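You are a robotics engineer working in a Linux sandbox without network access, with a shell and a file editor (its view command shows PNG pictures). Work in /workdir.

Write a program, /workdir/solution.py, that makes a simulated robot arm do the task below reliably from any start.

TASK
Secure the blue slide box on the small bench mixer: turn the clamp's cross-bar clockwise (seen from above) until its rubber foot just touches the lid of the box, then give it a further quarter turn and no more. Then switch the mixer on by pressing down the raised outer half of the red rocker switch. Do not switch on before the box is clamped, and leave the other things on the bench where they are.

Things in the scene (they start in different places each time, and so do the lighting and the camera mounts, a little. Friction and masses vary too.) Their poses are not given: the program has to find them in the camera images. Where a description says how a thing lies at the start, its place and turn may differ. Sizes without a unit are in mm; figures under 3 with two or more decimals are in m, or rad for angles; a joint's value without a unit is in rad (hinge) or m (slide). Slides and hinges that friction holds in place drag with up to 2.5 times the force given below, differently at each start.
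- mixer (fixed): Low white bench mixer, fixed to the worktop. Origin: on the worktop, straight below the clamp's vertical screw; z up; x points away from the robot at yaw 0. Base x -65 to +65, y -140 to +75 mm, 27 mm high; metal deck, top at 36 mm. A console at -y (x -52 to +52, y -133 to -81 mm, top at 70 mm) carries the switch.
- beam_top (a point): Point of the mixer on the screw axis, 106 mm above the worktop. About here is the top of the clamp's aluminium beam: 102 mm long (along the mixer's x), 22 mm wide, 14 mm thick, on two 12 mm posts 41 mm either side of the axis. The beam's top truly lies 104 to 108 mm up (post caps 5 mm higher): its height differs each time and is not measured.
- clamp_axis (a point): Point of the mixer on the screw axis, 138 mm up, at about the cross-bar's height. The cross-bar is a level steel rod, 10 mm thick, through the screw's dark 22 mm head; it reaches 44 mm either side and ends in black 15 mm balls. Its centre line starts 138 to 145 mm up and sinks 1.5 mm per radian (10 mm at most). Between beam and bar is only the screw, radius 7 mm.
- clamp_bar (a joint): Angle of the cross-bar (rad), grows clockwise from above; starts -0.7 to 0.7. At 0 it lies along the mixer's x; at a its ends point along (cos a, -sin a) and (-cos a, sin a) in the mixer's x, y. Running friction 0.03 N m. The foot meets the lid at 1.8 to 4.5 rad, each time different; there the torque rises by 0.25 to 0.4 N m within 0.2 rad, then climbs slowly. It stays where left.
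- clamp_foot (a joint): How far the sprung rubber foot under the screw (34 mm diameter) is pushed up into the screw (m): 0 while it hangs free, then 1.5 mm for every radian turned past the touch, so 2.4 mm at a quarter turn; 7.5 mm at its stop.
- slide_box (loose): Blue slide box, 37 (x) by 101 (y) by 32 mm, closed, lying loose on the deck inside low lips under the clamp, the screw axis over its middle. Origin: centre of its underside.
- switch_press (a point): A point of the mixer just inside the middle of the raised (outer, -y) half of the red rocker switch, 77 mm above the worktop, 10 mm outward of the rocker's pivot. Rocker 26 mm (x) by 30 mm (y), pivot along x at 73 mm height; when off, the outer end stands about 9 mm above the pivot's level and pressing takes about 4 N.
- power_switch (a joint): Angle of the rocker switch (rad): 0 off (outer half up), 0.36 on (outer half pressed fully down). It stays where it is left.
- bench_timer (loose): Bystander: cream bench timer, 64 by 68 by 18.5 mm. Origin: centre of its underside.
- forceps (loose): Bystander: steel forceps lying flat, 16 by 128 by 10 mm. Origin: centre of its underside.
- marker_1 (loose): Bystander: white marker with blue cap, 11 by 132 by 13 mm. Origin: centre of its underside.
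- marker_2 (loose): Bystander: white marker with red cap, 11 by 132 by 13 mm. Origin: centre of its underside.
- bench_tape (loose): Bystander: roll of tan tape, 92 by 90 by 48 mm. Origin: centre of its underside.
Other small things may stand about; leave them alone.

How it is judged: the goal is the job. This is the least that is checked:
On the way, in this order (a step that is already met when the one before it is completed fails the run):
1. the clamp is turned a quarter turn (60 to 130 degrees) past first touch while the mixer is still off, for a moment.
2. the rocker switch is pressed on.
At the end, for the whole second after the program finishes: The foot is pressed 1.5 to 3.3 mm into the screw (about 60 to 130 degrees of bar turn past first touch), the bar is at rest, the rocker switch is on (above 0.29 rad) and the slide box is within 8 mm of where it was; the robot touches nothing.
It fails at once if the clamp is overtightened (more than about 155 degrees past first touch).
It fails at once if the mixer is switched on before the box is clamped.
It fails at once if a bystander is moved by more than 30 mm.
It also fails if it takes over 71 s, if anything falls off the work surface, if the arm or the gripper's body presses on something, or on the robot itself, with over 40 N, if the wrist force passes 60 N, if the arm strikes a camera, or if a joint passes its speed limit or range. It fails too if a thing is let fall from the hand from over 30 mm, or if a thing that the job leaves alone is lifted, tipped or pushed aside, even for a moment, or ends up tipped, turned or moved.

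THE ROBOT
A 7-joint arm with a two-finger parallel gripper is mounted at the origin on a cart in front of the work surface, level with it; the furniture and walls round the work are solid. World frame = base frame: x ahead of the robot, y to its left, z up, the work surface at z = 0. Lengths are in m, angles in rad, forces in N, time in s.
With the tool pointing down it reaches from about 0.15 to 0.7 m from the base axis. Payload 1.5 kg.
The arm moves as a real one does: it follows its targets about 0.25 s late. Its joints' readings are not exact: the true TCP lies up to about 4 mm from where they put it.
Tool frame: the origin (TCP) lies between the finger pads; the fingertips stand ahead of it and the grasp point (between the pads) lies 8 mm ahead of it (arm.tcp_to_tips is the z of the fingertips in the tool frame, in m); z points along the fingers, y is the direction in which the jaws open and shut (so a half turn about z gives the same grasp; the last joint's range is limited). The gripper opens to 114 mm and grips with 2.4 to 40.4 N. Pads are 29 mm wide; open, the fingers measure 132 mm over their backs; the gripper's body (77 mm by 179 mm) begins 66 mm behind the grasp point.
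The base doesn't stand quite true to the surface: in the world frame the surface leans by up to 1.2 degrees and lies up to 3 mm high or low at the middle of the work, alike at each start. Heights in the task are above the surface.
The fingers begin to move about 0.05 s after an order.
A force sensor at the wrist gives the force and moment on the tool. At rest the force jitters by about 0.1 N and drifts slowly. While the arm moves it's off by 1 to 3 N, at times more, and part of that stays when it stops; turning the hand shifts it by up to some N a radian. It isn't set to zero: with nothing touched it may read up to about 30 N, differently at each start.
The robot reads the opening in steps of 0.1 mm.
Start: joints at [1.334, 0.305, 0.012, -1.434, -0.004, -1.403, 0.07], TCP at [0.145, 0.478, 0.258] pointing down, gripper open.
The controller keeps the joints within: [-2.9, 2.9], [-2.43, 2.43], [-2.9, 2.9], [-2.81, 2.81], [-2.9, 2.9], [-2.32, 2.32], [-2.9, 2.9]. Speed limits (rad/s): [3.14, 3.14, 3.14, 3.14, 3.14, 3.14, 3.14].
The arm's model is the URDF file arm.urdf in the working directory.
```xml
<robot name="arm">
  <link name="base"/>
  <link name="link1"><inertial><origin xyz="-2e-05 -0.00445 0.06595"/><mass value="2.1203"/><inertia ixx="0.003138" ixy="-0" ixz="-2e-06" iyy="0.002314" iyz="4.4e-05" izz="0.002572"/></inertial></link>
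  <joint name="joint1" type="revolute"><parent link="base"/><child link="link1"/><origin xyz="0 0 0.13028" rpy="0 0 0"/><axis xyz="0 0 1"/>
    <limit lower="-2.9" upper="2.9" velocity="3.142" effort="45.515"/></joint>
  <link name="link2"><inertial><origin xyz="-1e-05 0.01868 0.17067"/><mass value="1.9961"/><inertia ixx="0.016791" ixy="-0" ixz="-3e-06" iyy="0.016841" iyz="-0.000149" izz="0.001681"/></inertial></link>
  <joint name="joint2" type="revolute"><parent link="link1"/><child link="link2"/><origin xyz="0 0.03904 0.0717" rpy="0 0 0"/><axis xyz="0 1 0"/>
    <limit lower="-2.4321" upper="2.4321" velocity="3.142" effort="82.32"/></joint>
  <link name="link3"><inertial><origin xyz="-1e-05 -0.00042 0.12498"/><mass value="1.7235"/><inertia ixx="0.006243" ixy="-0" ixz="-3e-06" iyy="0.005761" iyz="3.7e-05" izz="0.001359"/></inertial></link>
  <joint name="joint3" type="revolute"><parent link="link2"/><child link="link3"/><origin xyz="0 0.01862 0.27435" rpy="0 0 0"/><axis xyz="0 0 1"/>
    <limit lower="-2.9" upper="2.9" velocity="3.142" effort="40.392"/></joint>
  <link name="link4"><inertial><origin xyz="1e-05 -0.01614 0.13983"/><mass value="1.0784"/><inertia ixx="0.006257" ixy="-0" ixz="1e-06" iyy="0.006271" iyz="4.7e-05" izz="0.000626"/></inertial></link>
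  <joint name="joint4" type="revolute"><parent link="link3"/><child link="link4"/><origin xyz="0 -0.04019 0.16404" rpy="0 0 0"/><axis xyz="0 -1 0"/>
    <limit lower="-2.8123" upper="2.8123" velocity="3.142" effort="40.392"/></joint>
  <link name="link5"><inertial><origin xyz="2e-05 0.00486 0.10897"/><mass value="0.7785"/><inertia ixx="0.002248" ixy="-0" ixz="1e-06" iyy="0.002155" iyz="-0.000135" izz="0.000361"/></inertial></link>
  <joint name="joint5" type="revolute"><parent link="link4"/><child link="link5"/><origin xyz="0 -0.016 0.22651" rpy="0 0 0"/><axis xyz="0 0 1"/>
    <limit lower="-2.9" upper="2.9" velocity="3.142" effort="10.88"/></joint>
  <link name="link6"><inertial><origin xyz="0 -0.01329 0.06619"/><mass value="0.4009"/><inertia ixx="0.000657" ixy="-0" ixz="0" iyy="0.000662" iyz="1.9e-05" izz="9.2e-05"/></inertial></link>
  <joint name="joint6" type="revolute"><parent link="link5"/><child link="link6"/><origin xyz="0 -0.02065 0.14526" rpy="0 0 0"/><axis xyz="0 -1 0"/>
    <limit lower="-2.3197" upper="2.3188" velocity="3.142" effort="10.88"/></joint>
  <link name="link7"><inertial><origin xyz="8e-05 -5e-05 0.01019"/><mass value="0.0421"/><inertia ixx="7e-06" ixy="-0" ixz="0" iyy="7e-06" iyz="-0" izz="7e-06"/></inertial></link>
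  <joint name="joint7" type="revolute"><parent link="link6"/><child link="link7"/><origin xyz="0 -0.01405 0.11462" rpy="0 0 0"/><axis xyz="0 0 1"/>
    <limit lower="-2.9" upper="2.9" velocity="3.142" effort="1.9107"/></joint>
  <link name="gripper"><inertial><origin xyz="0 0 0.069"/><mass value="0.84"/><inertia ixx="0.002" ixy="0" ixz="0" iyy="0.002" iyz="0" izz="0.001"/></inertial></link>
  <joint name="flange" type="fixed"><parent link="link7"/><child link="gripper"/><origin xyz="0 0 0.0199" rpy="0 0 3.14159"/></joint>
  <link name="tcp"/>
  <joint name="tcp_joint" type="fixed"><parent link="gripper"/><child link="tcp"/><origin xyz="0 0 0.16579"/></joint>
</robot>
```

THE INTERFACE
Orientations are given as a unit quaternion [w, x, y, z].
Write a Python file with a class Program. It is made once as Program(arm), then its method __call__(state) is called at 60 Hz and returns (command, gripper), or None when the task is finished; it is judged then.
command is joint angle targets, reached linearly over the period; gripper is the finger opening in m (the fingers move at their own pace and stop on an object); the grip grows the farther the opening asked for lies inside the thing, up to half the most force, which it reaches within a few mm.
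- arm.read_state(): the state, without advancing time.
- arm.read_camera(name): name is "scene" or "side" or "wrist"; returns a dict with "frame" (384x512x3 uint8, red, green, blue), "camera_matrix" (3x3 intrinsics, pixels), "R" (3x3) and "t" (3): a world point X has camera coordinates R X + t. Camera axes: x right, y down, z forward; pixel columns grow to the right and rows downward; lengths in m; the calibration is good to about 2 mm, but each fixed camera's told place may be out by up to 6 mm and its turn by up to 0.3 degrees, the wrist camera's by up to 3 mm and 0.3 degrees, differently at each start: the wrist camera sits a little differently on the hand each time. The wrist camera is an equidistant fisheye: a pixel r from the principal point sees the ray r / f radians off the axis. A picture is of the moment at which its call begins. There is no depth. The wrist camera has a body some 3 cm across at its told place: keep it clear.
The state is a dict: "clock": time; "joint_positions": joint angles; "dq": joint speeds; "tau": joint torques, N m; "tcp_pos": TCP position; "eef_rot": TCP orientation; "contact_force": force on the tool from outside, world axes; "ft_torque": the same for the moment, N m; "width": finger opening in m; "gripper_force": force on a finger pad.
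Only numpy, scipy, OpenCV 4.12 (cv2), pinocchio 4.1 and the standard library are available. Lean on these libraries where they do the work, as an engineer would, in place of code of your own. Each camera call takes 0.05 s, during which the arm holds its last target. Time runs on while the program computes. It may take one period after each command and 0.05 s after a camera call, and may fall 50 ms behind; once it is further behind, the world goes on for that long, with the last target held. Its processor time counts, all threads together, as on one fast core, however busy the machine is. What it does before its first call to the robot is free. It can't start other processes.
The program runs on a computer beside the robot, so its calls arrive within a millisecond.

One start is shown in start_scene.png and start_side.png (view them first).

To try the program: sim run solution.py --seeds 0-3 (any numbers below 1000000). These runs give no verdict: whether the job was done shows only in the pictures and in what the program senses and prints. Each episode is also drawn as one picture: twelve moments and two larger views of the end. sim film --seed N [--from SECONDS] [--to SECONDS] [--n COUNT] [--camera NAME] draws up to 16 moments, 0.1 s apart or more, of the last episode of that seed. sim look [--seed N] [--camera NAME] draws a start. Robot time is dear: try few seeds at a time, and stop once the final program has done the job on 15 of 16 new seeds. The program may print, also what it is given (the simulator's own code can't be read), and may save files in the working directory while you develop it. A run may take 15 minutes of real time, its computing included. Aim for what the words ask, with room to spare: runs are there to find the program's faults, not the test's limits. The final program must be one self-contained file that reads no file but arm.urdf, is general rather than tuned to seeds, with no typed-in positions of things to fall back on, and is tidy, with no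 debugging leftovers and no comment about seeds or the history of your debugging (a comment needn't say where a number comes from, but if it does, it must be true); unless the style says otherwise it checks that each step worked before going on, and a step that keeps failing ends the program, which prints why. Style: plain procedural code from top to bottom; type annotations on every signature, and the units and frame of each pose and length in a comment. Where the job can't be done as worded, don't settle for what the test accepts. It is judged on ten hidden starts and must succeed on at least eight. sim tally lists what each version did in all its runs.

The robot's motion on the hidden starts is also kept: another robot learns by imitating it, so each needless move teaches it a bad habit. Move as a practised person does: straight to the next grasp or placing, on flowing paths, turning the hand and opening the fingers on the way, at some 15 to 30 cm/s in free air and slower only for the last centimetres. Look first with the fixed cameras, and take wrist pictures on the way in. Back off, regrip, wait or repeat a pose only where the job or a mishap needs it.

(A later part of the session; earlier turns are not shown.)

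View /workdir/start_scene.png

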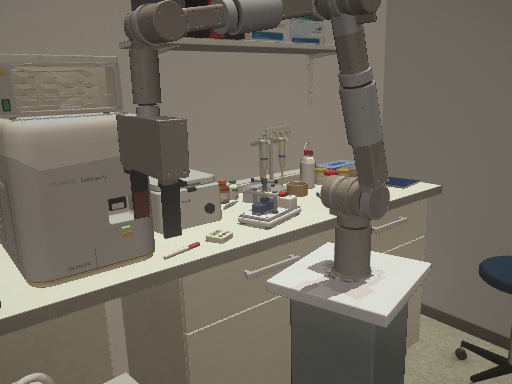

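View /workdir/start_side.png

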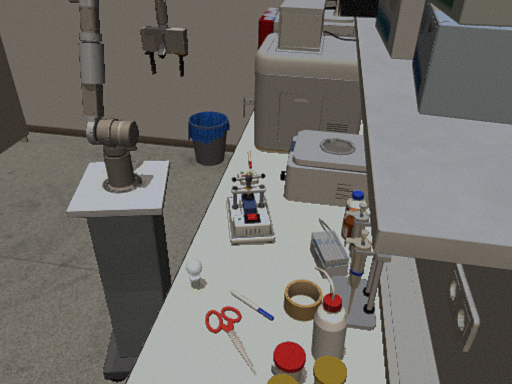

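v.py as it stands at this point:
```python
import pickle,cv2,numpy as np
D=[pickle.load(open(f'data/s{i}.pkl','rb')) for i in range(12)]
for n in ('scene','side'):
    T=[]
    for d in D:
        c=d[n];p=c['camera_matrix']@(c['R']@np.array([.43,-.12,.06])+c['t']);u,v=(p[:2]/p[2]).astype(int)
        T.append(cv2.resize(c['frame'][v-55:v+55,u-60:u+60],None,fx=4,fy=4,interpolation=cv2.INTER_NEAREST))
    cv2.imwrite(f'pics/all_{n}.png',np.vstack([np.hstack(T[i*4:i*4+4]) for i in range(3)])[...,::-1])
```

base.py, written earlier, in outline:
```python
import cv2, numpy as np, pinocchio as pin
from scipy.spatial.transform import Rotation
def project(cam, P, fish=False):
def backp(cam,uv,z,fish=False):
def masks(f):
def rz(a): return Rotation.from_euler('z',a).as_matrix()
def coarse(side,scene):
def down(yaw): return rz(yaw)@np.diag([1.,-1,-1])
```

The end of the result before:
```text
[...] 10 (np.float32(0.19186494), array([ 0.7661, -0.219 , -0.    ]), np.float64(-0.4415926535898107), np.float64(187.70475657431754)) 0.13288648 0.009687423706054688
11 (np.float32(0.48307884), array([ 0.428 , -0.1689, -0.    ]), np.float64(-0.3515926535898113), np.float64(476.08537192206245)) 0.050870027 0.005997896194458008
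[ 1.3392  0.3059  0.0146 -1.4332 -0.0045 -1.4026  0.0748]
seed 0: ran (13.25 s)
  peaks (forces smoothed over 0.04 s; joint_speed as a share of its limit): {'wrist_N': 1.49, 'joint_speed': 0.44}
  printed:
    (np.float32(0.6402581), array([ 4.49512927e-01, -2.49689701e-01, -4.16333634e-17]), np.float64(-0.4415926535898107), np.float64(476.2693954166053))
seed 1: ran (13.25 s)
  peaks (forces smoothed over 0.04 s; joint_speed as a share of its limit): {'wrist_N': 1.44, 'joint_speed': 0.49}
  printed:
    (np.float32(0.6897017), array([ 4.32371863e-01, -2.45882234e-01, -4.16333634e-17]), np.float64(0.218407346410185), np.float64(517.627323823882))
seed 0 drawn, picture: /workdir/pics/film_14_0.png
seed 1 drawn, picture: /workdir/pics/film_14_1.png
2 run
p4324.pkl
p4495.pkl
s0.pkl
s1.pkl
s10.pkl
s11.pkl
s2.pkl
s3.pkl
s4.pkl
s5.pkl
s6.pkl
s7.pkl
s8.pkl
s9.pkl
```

```bash
cd /workdir; cat > plot.py <<'E'
import cv2,numpy as np
def plot(panels,path,W=1400,H=200):
    out=[]
    for name,x,Y in panels:
        im=np.full((H,W,3),255,np.uint8);Y=np.asarray(Y).reshape(len(x),-1);lo,hi=Y.min(),Y.max()+1e-9;x=np.asarray(x)
        for v in np.linspace(lo,hi,5):
            r=int(H-15-(v-lo)/(hi-lo)*(H-30));cv2.line(im,(60,r),(W,r),(225,)*3);cv2.putText(im,'%.3g'%v,(2,r+4),0,.4,(0,0,0))
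        for v in np.linspace(x.min(),x.max(),11):
            c=int(60+(v-x.min())/np.ptp(x)*(W-90));cv2.line(im,(c,0),(c,H),(225,)*3);cv2.putText(im,'%.2f'%v,(c-10,H-2),0,.4,(0,0,0))
        for y,col in zip(Y.T,[(0,0,255),(0,160,0),(255,0,0),(0,0,0),(200,0,200),(0,160,200),(160,160,0),(120,120,120)]*3):
            cv2.polylines(im,[np.c_[60+(x-x.min())/np.ptp(x)*(W-90),H-15-(y-lo)/(hi-lo)*(H-30)].astype(np.int32)],False,col,1,cv2.LINE_AA)
        cv2.putText(im,name,(70,14),0,.5,(0,0,0));out.append(im)
    cv2.imwrite(path,np.vstack(out))
E
cat > v.py <<'E'
import pickle,cv2,numpy as np
from plot import plot
P=[];T=[]
for f in('p4495','p4324'):
    log,pics,o=pickle.load(open(f'data/{f}.pkl','rb'));g=lambda k:np.array([l[k] for l in log]);t=g('clock')
    P+=[('F',t,g('contact_force')-g('contact_force')[0]),('M',t,g('ft_torque')-g('ft_torque')[0])]
    print(len(pics));T+=[np.hstack([pics[i]['frame'] for i in r]) for r in((0,1,2,4),(5,6,8,10))]
P+=[('err',t,g('tcp_pos')-g('cmd')[:,:3]),('w',t,g('width'))]
plot(P,'pics/a.png');cv2.imwrite('pics/b.png',np.vstack(T)[...,::-1])
E
python v.py
```

View /workdir/pics/a.png

View /workdir/pics/b.png

View /workdir/pics/film_14_0.png

```text
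11
11
```

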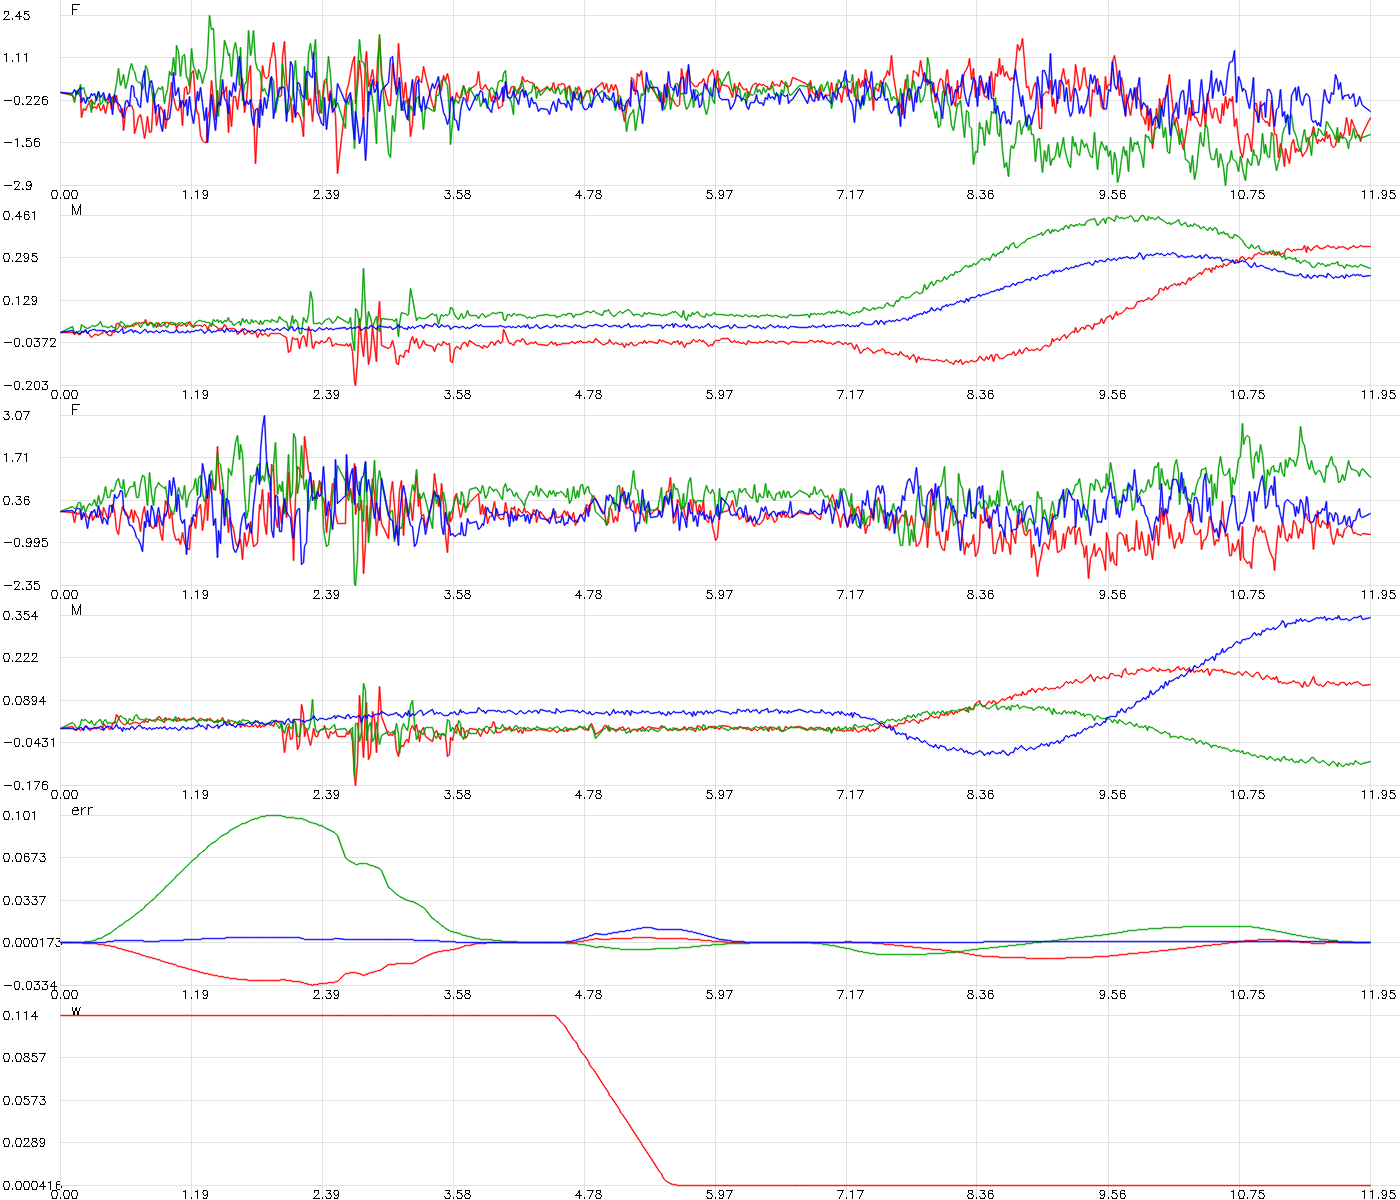

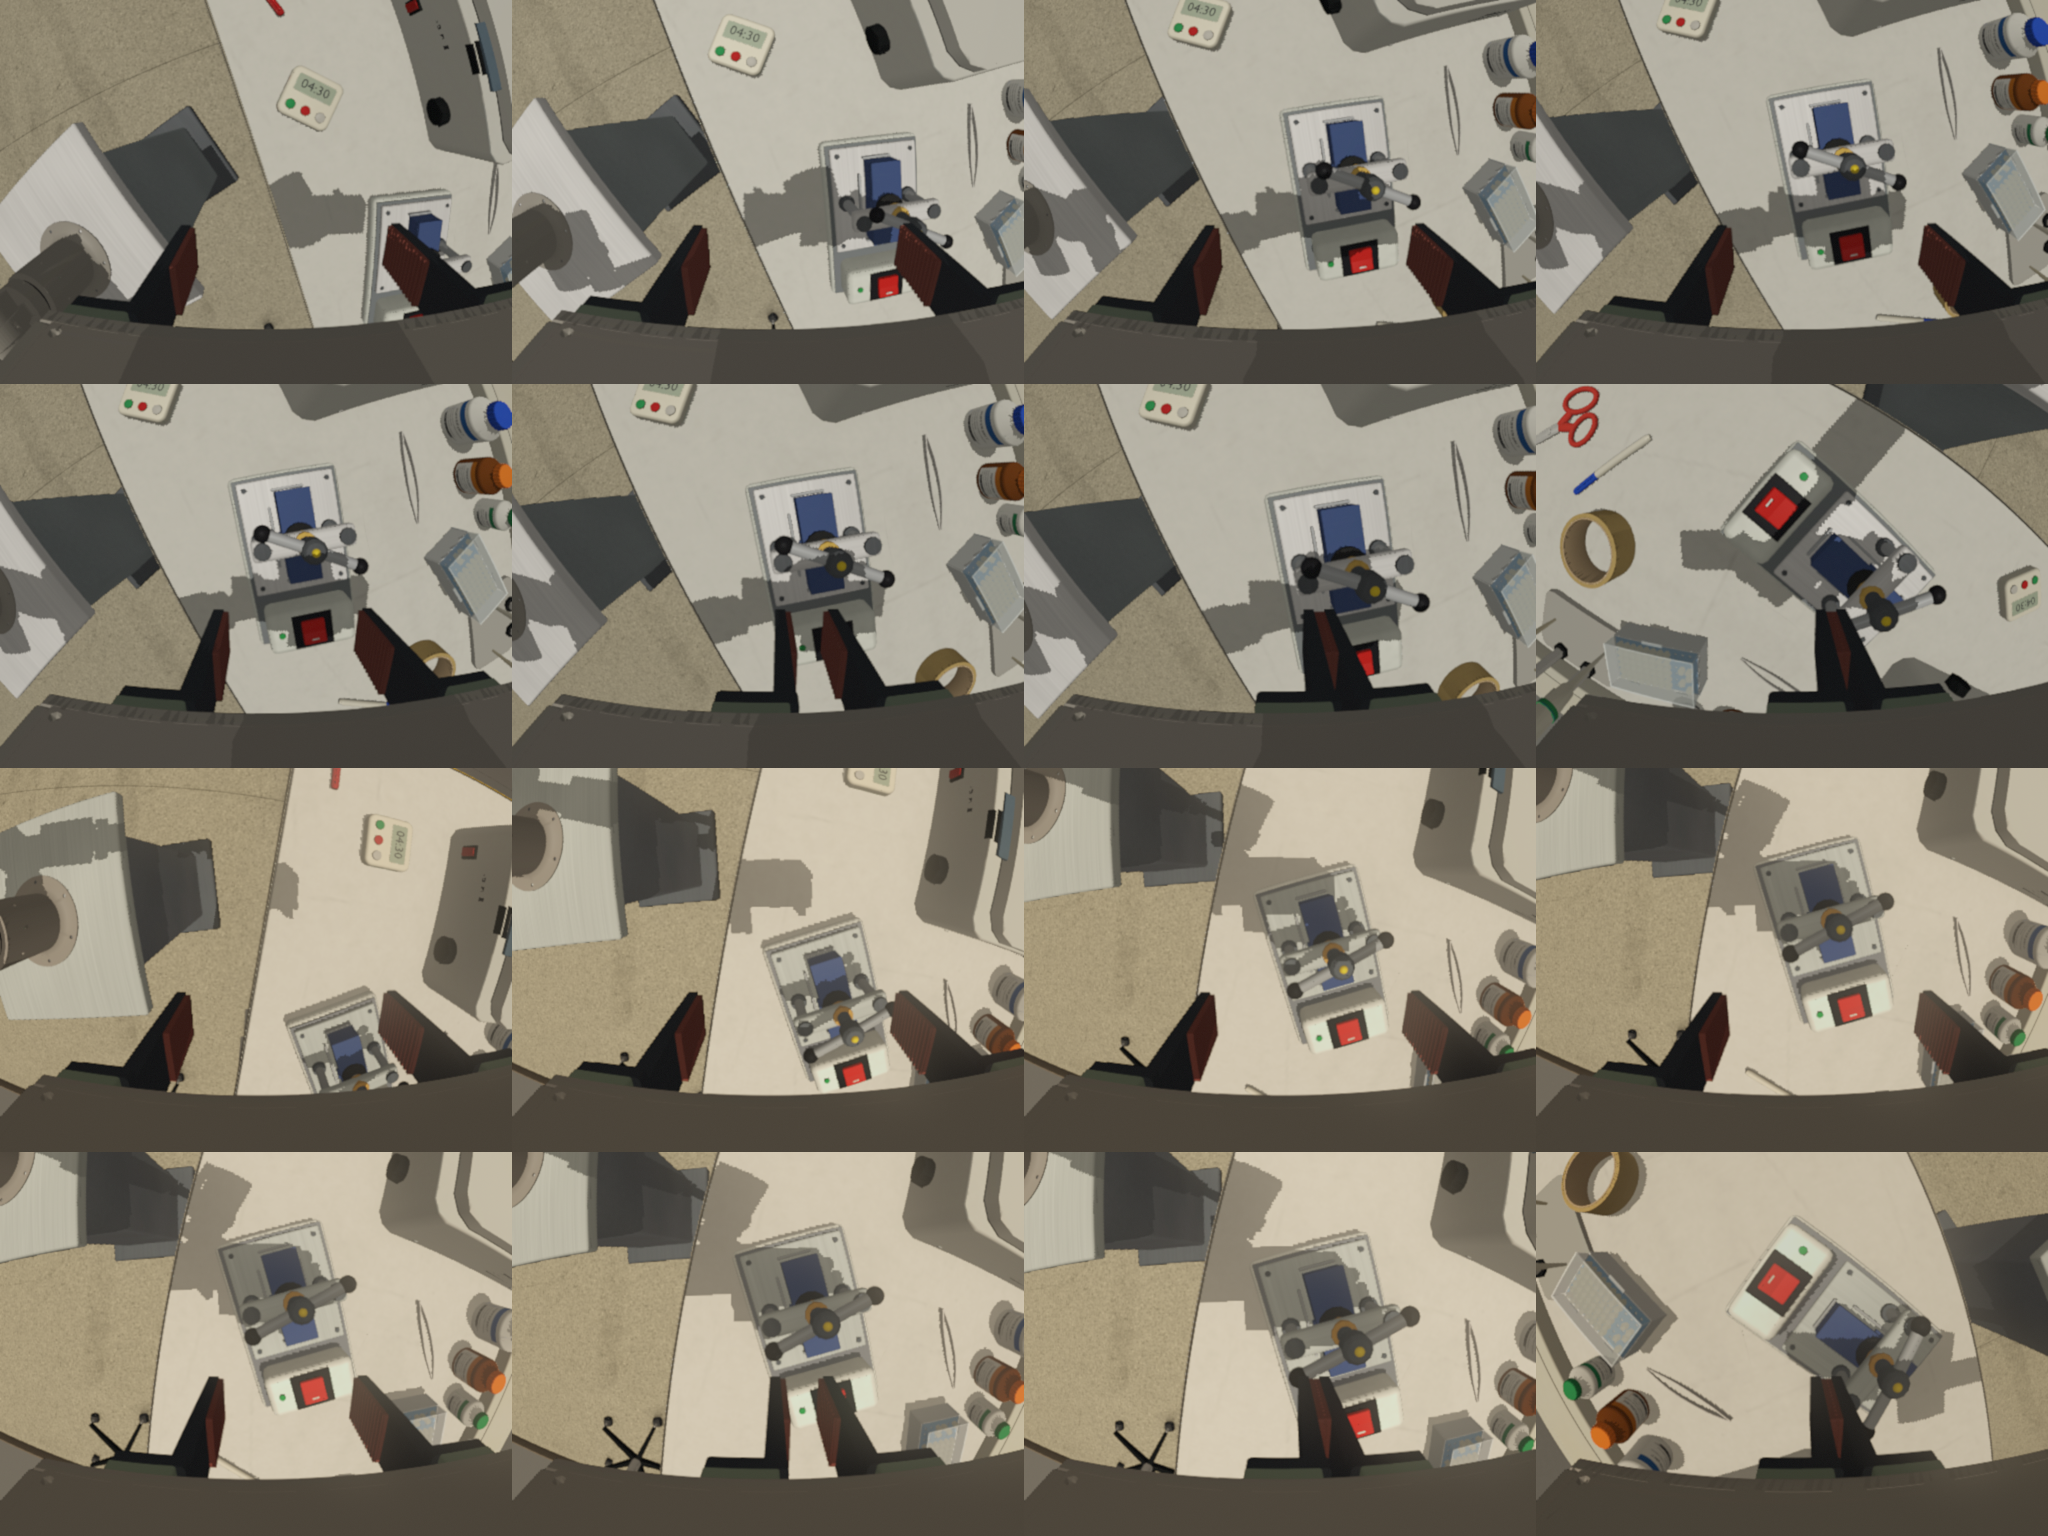

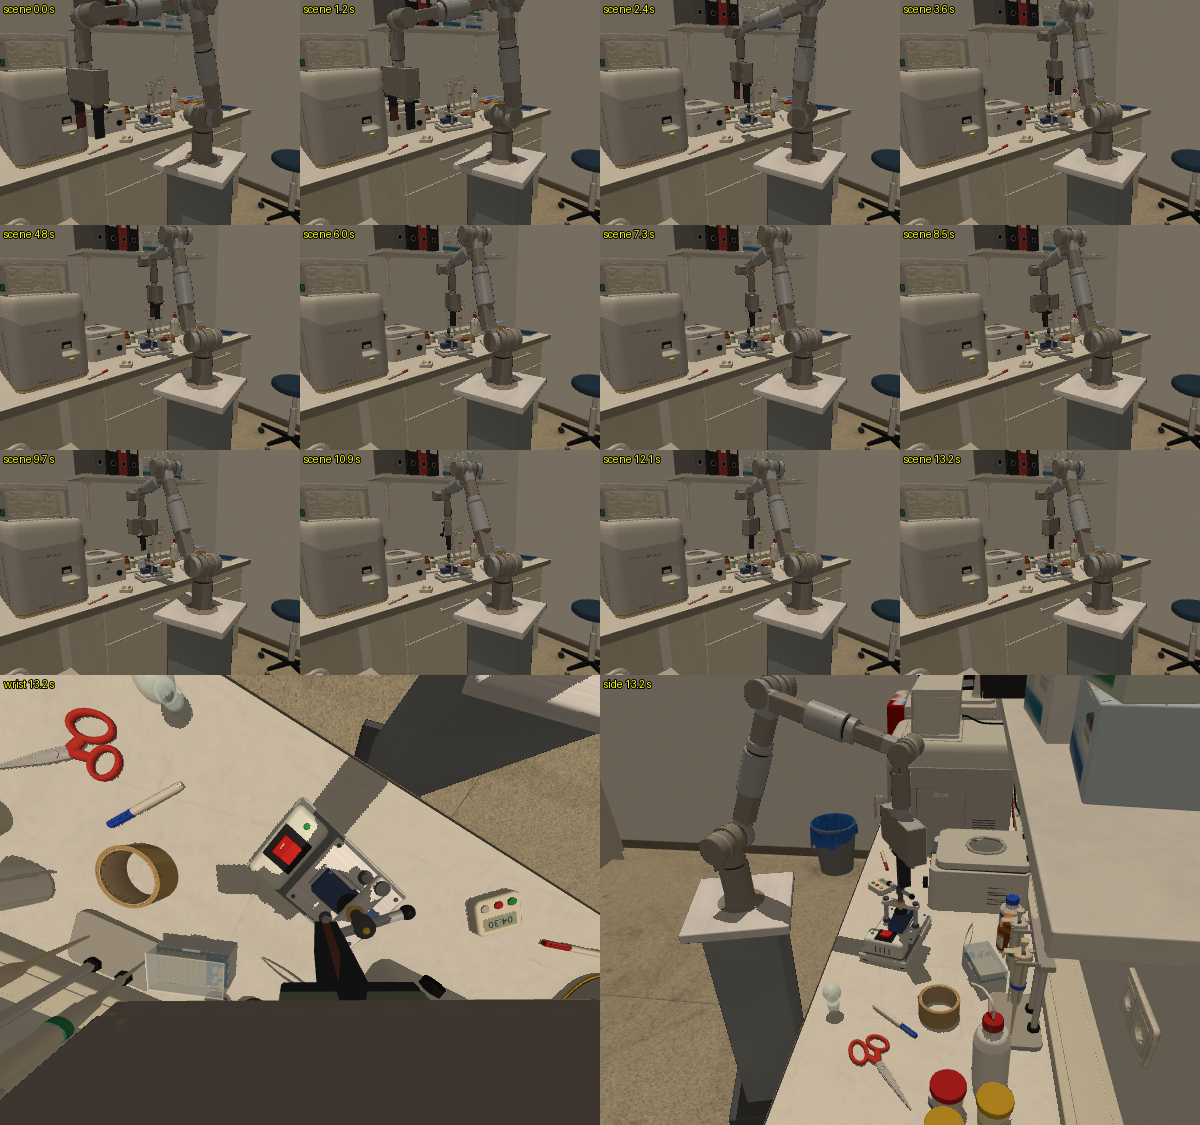

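```bash
cd /workdir; cat > v.py <<'E'
import pickle,cv2,numpy as np
from base import *
T=[]
for f in('p4495','p4324'):
    log,pics,o=pickle.load(open(f'data/{f}.pkl','rb'));row=[]
    for i in (4,8,10):
        c=pics[i];st=c['st'];Rt=Rotation.from_quat(st['eef_rot'],scalar_first=True).as_matrix()
        im=cv2.resize(c['frame'][90:320,200:420],None,fx=3,fy=3,interpolation=cv2.INTER_CUBIC)
        im=(255*(im/255)**.7).astype(np.uint8);w=st['width']/2
        for p in [(x,y,.019) for x in(-.0145,.0145) for y in(-w-.009,-w,w,w+.009)]:
            uv=(project(c,st['tcp_pos']+Rt@p,True)-[200,90]+.5)*3-.5;cv2.circle(im,tuple(np.round(uv).astype(int)),2,(0,255,0),-1)
        row.append(im)
    T.append(np.hstack(row))
cv2.imwrite('pics/b.png',np.vstack(T)[...,::-1])
T=[]
for i in range(12):
    d=pickle.load(open(f'data/s{i}.pkl','rb'));c=d['wrist'];st=d['state'];Rt=Rotation.from_quat(st['eef_rot'],scalar_first=True).as_matrix()
    im=cv2.resize(c['frame'],None,fx=3,fy=3,interpolation=cv2.INTER_CUBIC);im=(255*(im/255)**.6).astype(np.uint8);w=st['width']/2
    for p in [(x,y,.019) for x in(-.0145,.0145) for y in(-w-.009,-w,w,w+.009)]:
        uv=(project(c,st['tcp_pos']+Rt@p,True)+.5)*3-.5;cv2.circle(im,tuple(np.round(uv).astype(int)),2,(0,255,0),-1)
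    T.append(np.hstack([im[630:960,420:630],im[630:960,1100:1330]]))
cv2.imwrite('pics/a.png',np.vstack([np.hstack(T[i*4:i*4+4]) for i in range(3)])[...,::-1])
E
python v.py
```

View /workdir/pics/b.png

View /workdir/pics/a.png

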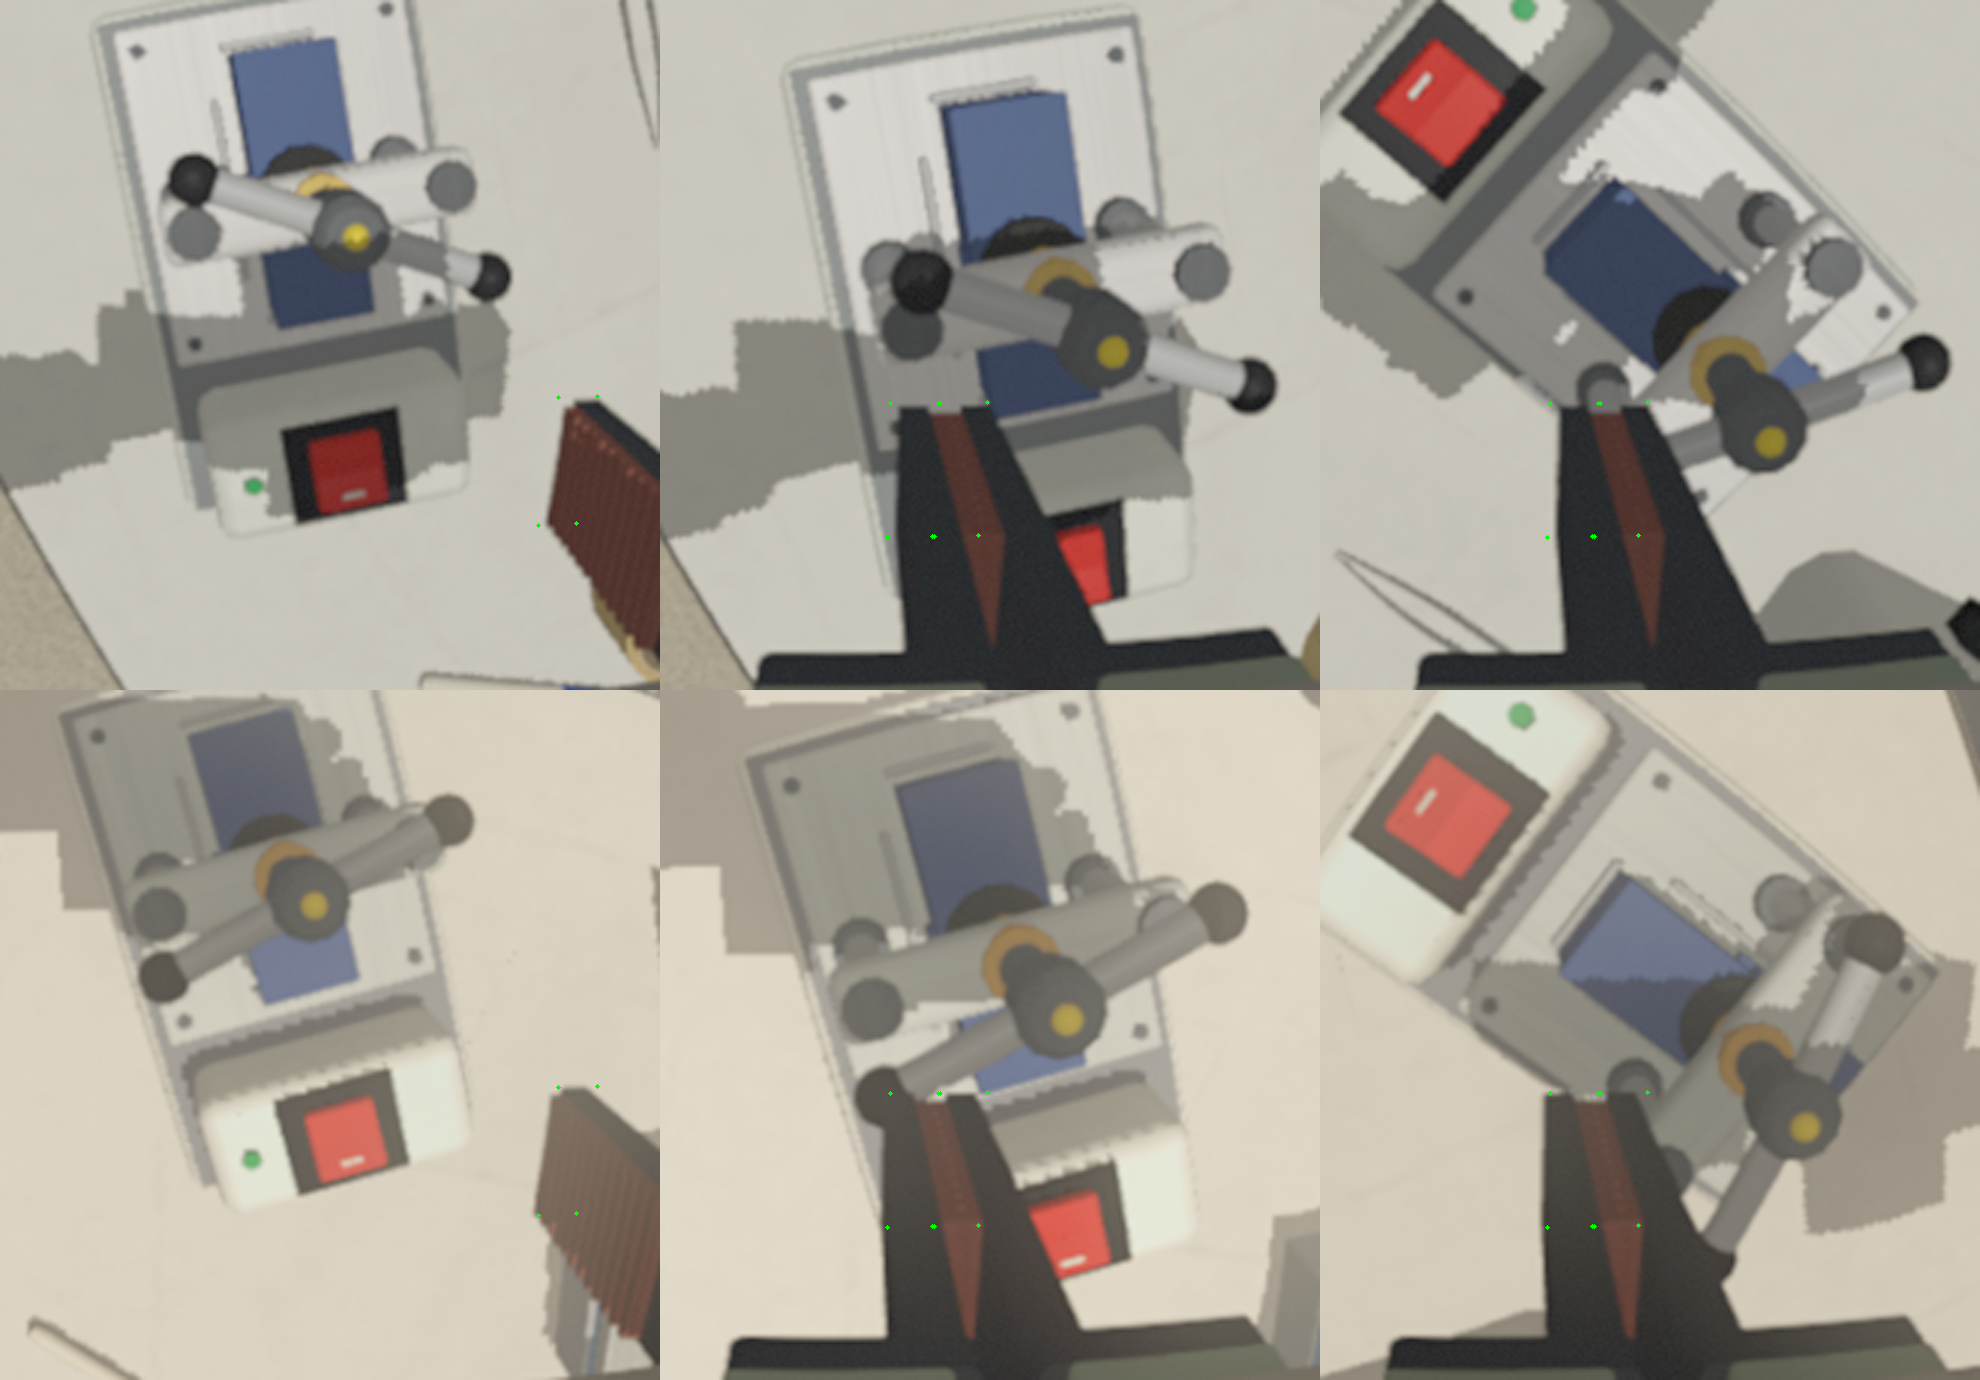

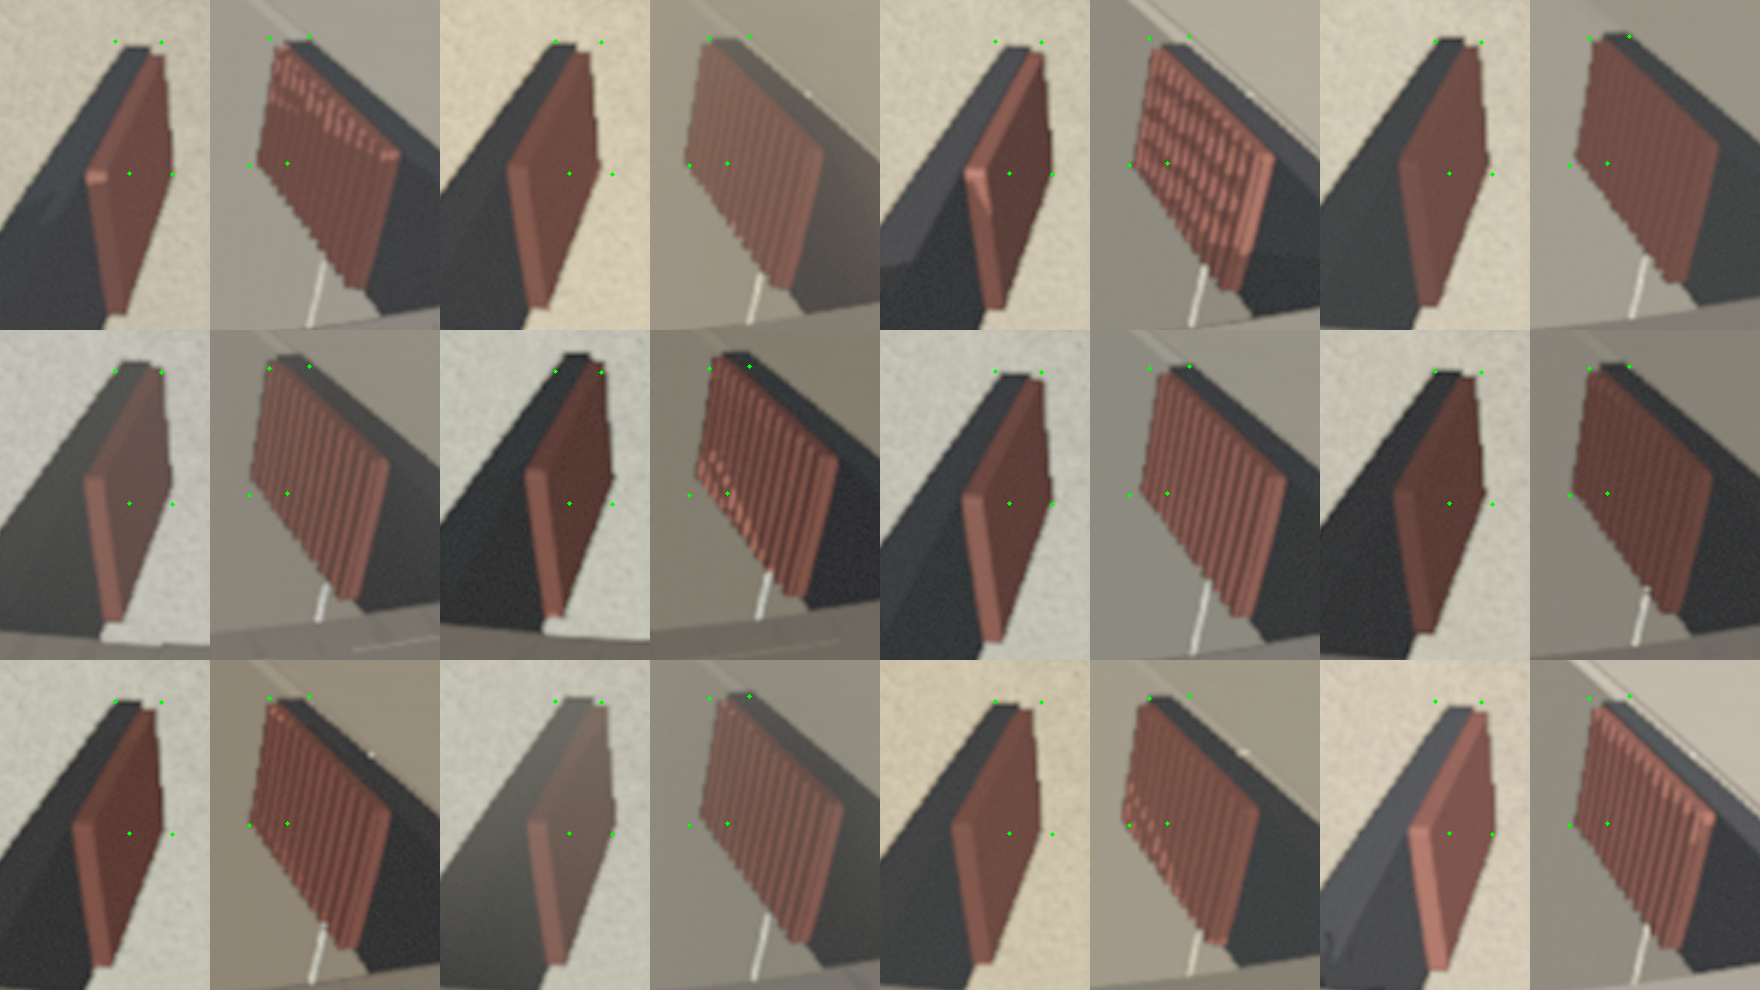

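```bash
cd /workdir; cat > v.py <<'E'
import pickle,cv2,numpy as np
from base import *
from scipy.ndimage import map_coordinates as mc
from scipy.optimize import least_squares,minimize
np.set_printoptions(precision=4,suppress=True,linewidth=200)
d=pickle.load(open('data/s0.pkl','rb'))
def tri(obs,fish=False):
    r=least_squares(lambda p:np.concatenate([project(c,p,fish)-uv for c,uv in obs]),[.45,-.25,.1]);return r.x,np.abs(r.fun).max()
# shelf front edge: line along y
def f(v):
    return np.r_[project(d['side'],[v[0],v[2],v[1]])-[374,220],project(d['side'],[v[0],v[3],v[1]])-[347,12],project(d['scene'],[v[0],v[4],v[1]])-[200,44]]
r=least_squares(f,[.6,.5,-.8,.5,0]);print('shelf',r.x,r.fun)
print('bottle cap',tri([(d['side'],[336,297]),(d['scene'],[302,151])]))
print('pipette',tri([(d['side'],[359,268]),(d['scene'],[277,154])]), 'top',backp(d['side'],[364,235],.26),backp(d['side'],[357,205],.26))
print('centrifuge corner',backp(d['side'],[283,199],0))
for f in('p4495','p4324'):
    log,pics,o=pickle.load(open(f'data/{f}.pkl','rb'));dots=[];reds=[];B=[[],[]]
    for i in (2,3,4,5,6,7,8,10):
        c=pics[i];r,g,b=np.moveaxis(c['frame'].astype(np.float32),2,0)
        y=g-b-np.abs(r-g);y=cv2.GaussianBlur(y,None,2)-cv2.GaussianBlur(y,None,5)
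        u0=project(c,o[1]+[0,0,.155],True);vv,uu=np.indices(y.shape);y[np.hypot(uu-u0[0],vv-u0[1])>35]=0
        v,u=np.unravel_index(y.argmax(),y.shape);w=np.clip(y-y.max()/2,0,None)*(np.hypot(uu-u,vv-v)<7);uv=np.array([(w*uu).sum(),(w*vv).sum()])/w.sum()
        dots.append((c,uv));L=np.log(g+r+b+20)
        th=np.linspace(0,2*np.pi,24,endpoint=False);ring=np.c_[np.cos(th),np.sin(th)]
        def sc(x):
            P=x[:3]+np.outer([1,-1],[.044*np.cos(x[3]),.044*np.sin(x[3]),0]);U=project(c,P,True);R=309*.0075/np.linalg.norm(P@c['R'].T+c['t'],axis=1)
            s=lambda k:mc(L,(U[:,None]+(R+k)[:,None,None]*ring).reshape(-1,2).T[::-1],order=1)
            return np.tanh((s(1.2)-s(-1.2))/.4).mean()
        D=backp(c,uv,.155,True);A=np.arange(-1.57,1.57,.03);S=[sc(np.r_[D-[0,0,.013],a]) for a in A];x=np.r_[D-[0,0,.013],A[np.argmax(S)]]
        rr=minimize(lambda x:-sc(x),x,method='Nelder-Mead',options=dict(initial_simplex=np.vstack([x,x+np.diag([.001,.001,.003,.02])]),xatol=1e-5))
        x=rr.x;zs=np.arange(.13,.18,.0002);e=[np.linalg.norm(backp(c,uv,z,True)[:2]-x[:2]) for z in zs]
        print(i,round(y.max(),1),D,x,round(-rr.fun,2),'dot above',round(zs[np.argmin(e)]-x[2],4),round(min(e),4))
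    print(tri(dots[:-1],True))
E
python v.py
```

```text
shelf [ 0.5021  0.5681 -1.02   -0.4943 -0.0634] [ 27.4402 -21.5973 -56.9756  44.8438  -0.       0.    ]
bottle cap (array([ 0.5492, -0.7413,  0.1479]), np.float64(1.3422789407565574))
pipette (array([ 0.6267, -0.6589,  0.1407]), np.float64(0.9652647066419036)) top [ 0.6149 -0.6918  0.26  ] [ 0.6367 -0.5862  0.26  ]
centrifuge corner [ 0.5572 -0.1375  0.    ]
2 59.6 [ 0.4551 -0.2442  0.155 ] [ 0.4552 -0.2464  0.1368 -0.9808] 0.86 dot above 0.0128 0.0004
3 37.5 [ 0.4556 -0.2445  0.155 ] [ 0.455  -0.2458  0.1373 -0.978 ] 0.85 dot above 0.0137 0.0008
4 53.7 [ 0.4557 -0.2444  0.155 ] [ 0.4552 -0.2457  0.138  -0.9782] 0.85 dot above 0.0128 0.0007
5 55.9 [ 0.4556 -0.2445  0.155 ] [ 0.4552 -0.2458  0.1374 -0.9788] 0.84 dot above 0.013 0.0006
6 34.8 [ 0.4555 -0.2446  0.155 ] [ 0.4553 -0.2459  0.1382 -0.9795] 0.83 dot above 0.013 0.0004
7 33.7 [ 0.4557 -0.2441  0.155 ] [ 0.4555 -0.2466  0.1364 -0.9807] 0.85 dot above 0.0132 0.0005
8 33.6 [ 0.4558 -0.2441  0.155 ] [ 0.4555 -0.2468  0.1358 -0.9782] 0.85 dot above 0.0134 0.0006
10 33.0 [ 0.4538 -0.2466  0.155 ] [ 0.4538 -0.2448  0.1391 -1.0255] 0.56 dot above 0.0135 0.0012
(array([ 0.4557, -0.2453,  0.1524]), np.float64(0.42580725949284215))
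2 51.2 [ 0.4233 -0.2329  0.155 ] [ 0.4228 -0.2328  0.142   0.5061] 0.73 dot above 0.014 0.0003
3 26.5 [ 0.4232 -0.2328  0.155 ] [ 0.4232 -0.2332  0.141   0.5069] 0.74 dot above 0.0128 0.0003
4 26.1 [ 0.4233 -0.2329  0.155 ] [ 0.4234 -0.2332  0.1407  0.5075] 0.75 dot above 0.0127 0.0002
5 27.2 [ 0.4233 -0.2328  0.155 ] [ 0.4233 -0.2332  0.1407  0.5083] 0.75 dot above 0.0129 0.0002
6 27.2 [ 0.4233 -0.2327  0.155 ] [ 0.4235 -0.2331  0.1404  0.5068] 0.75 dot above 0.013 0.0001
7 27.6 [ 0.4232 -0.2325  0.155 ] [ 0.4238 -0.2334  0.1403  0.5072] 0.67 dot above 0.0121 0.0001
8 27.5 [ 0.4232 -0.2325  0.155 ] [ 0.4234 -0.2333  0.1409  0.5059] 0.65 dot above 0.0125 0.0003
10 25.4 [ 0.4269 -0.2361  0.155 ] [ 0.4268 -0.2359  0.1424  0.4924] 0.5 dot above 0.0122 0.0001
(array([ 0.4235, -0.233 ,  0.1539]), np.float64(0.3492635979561669))
```

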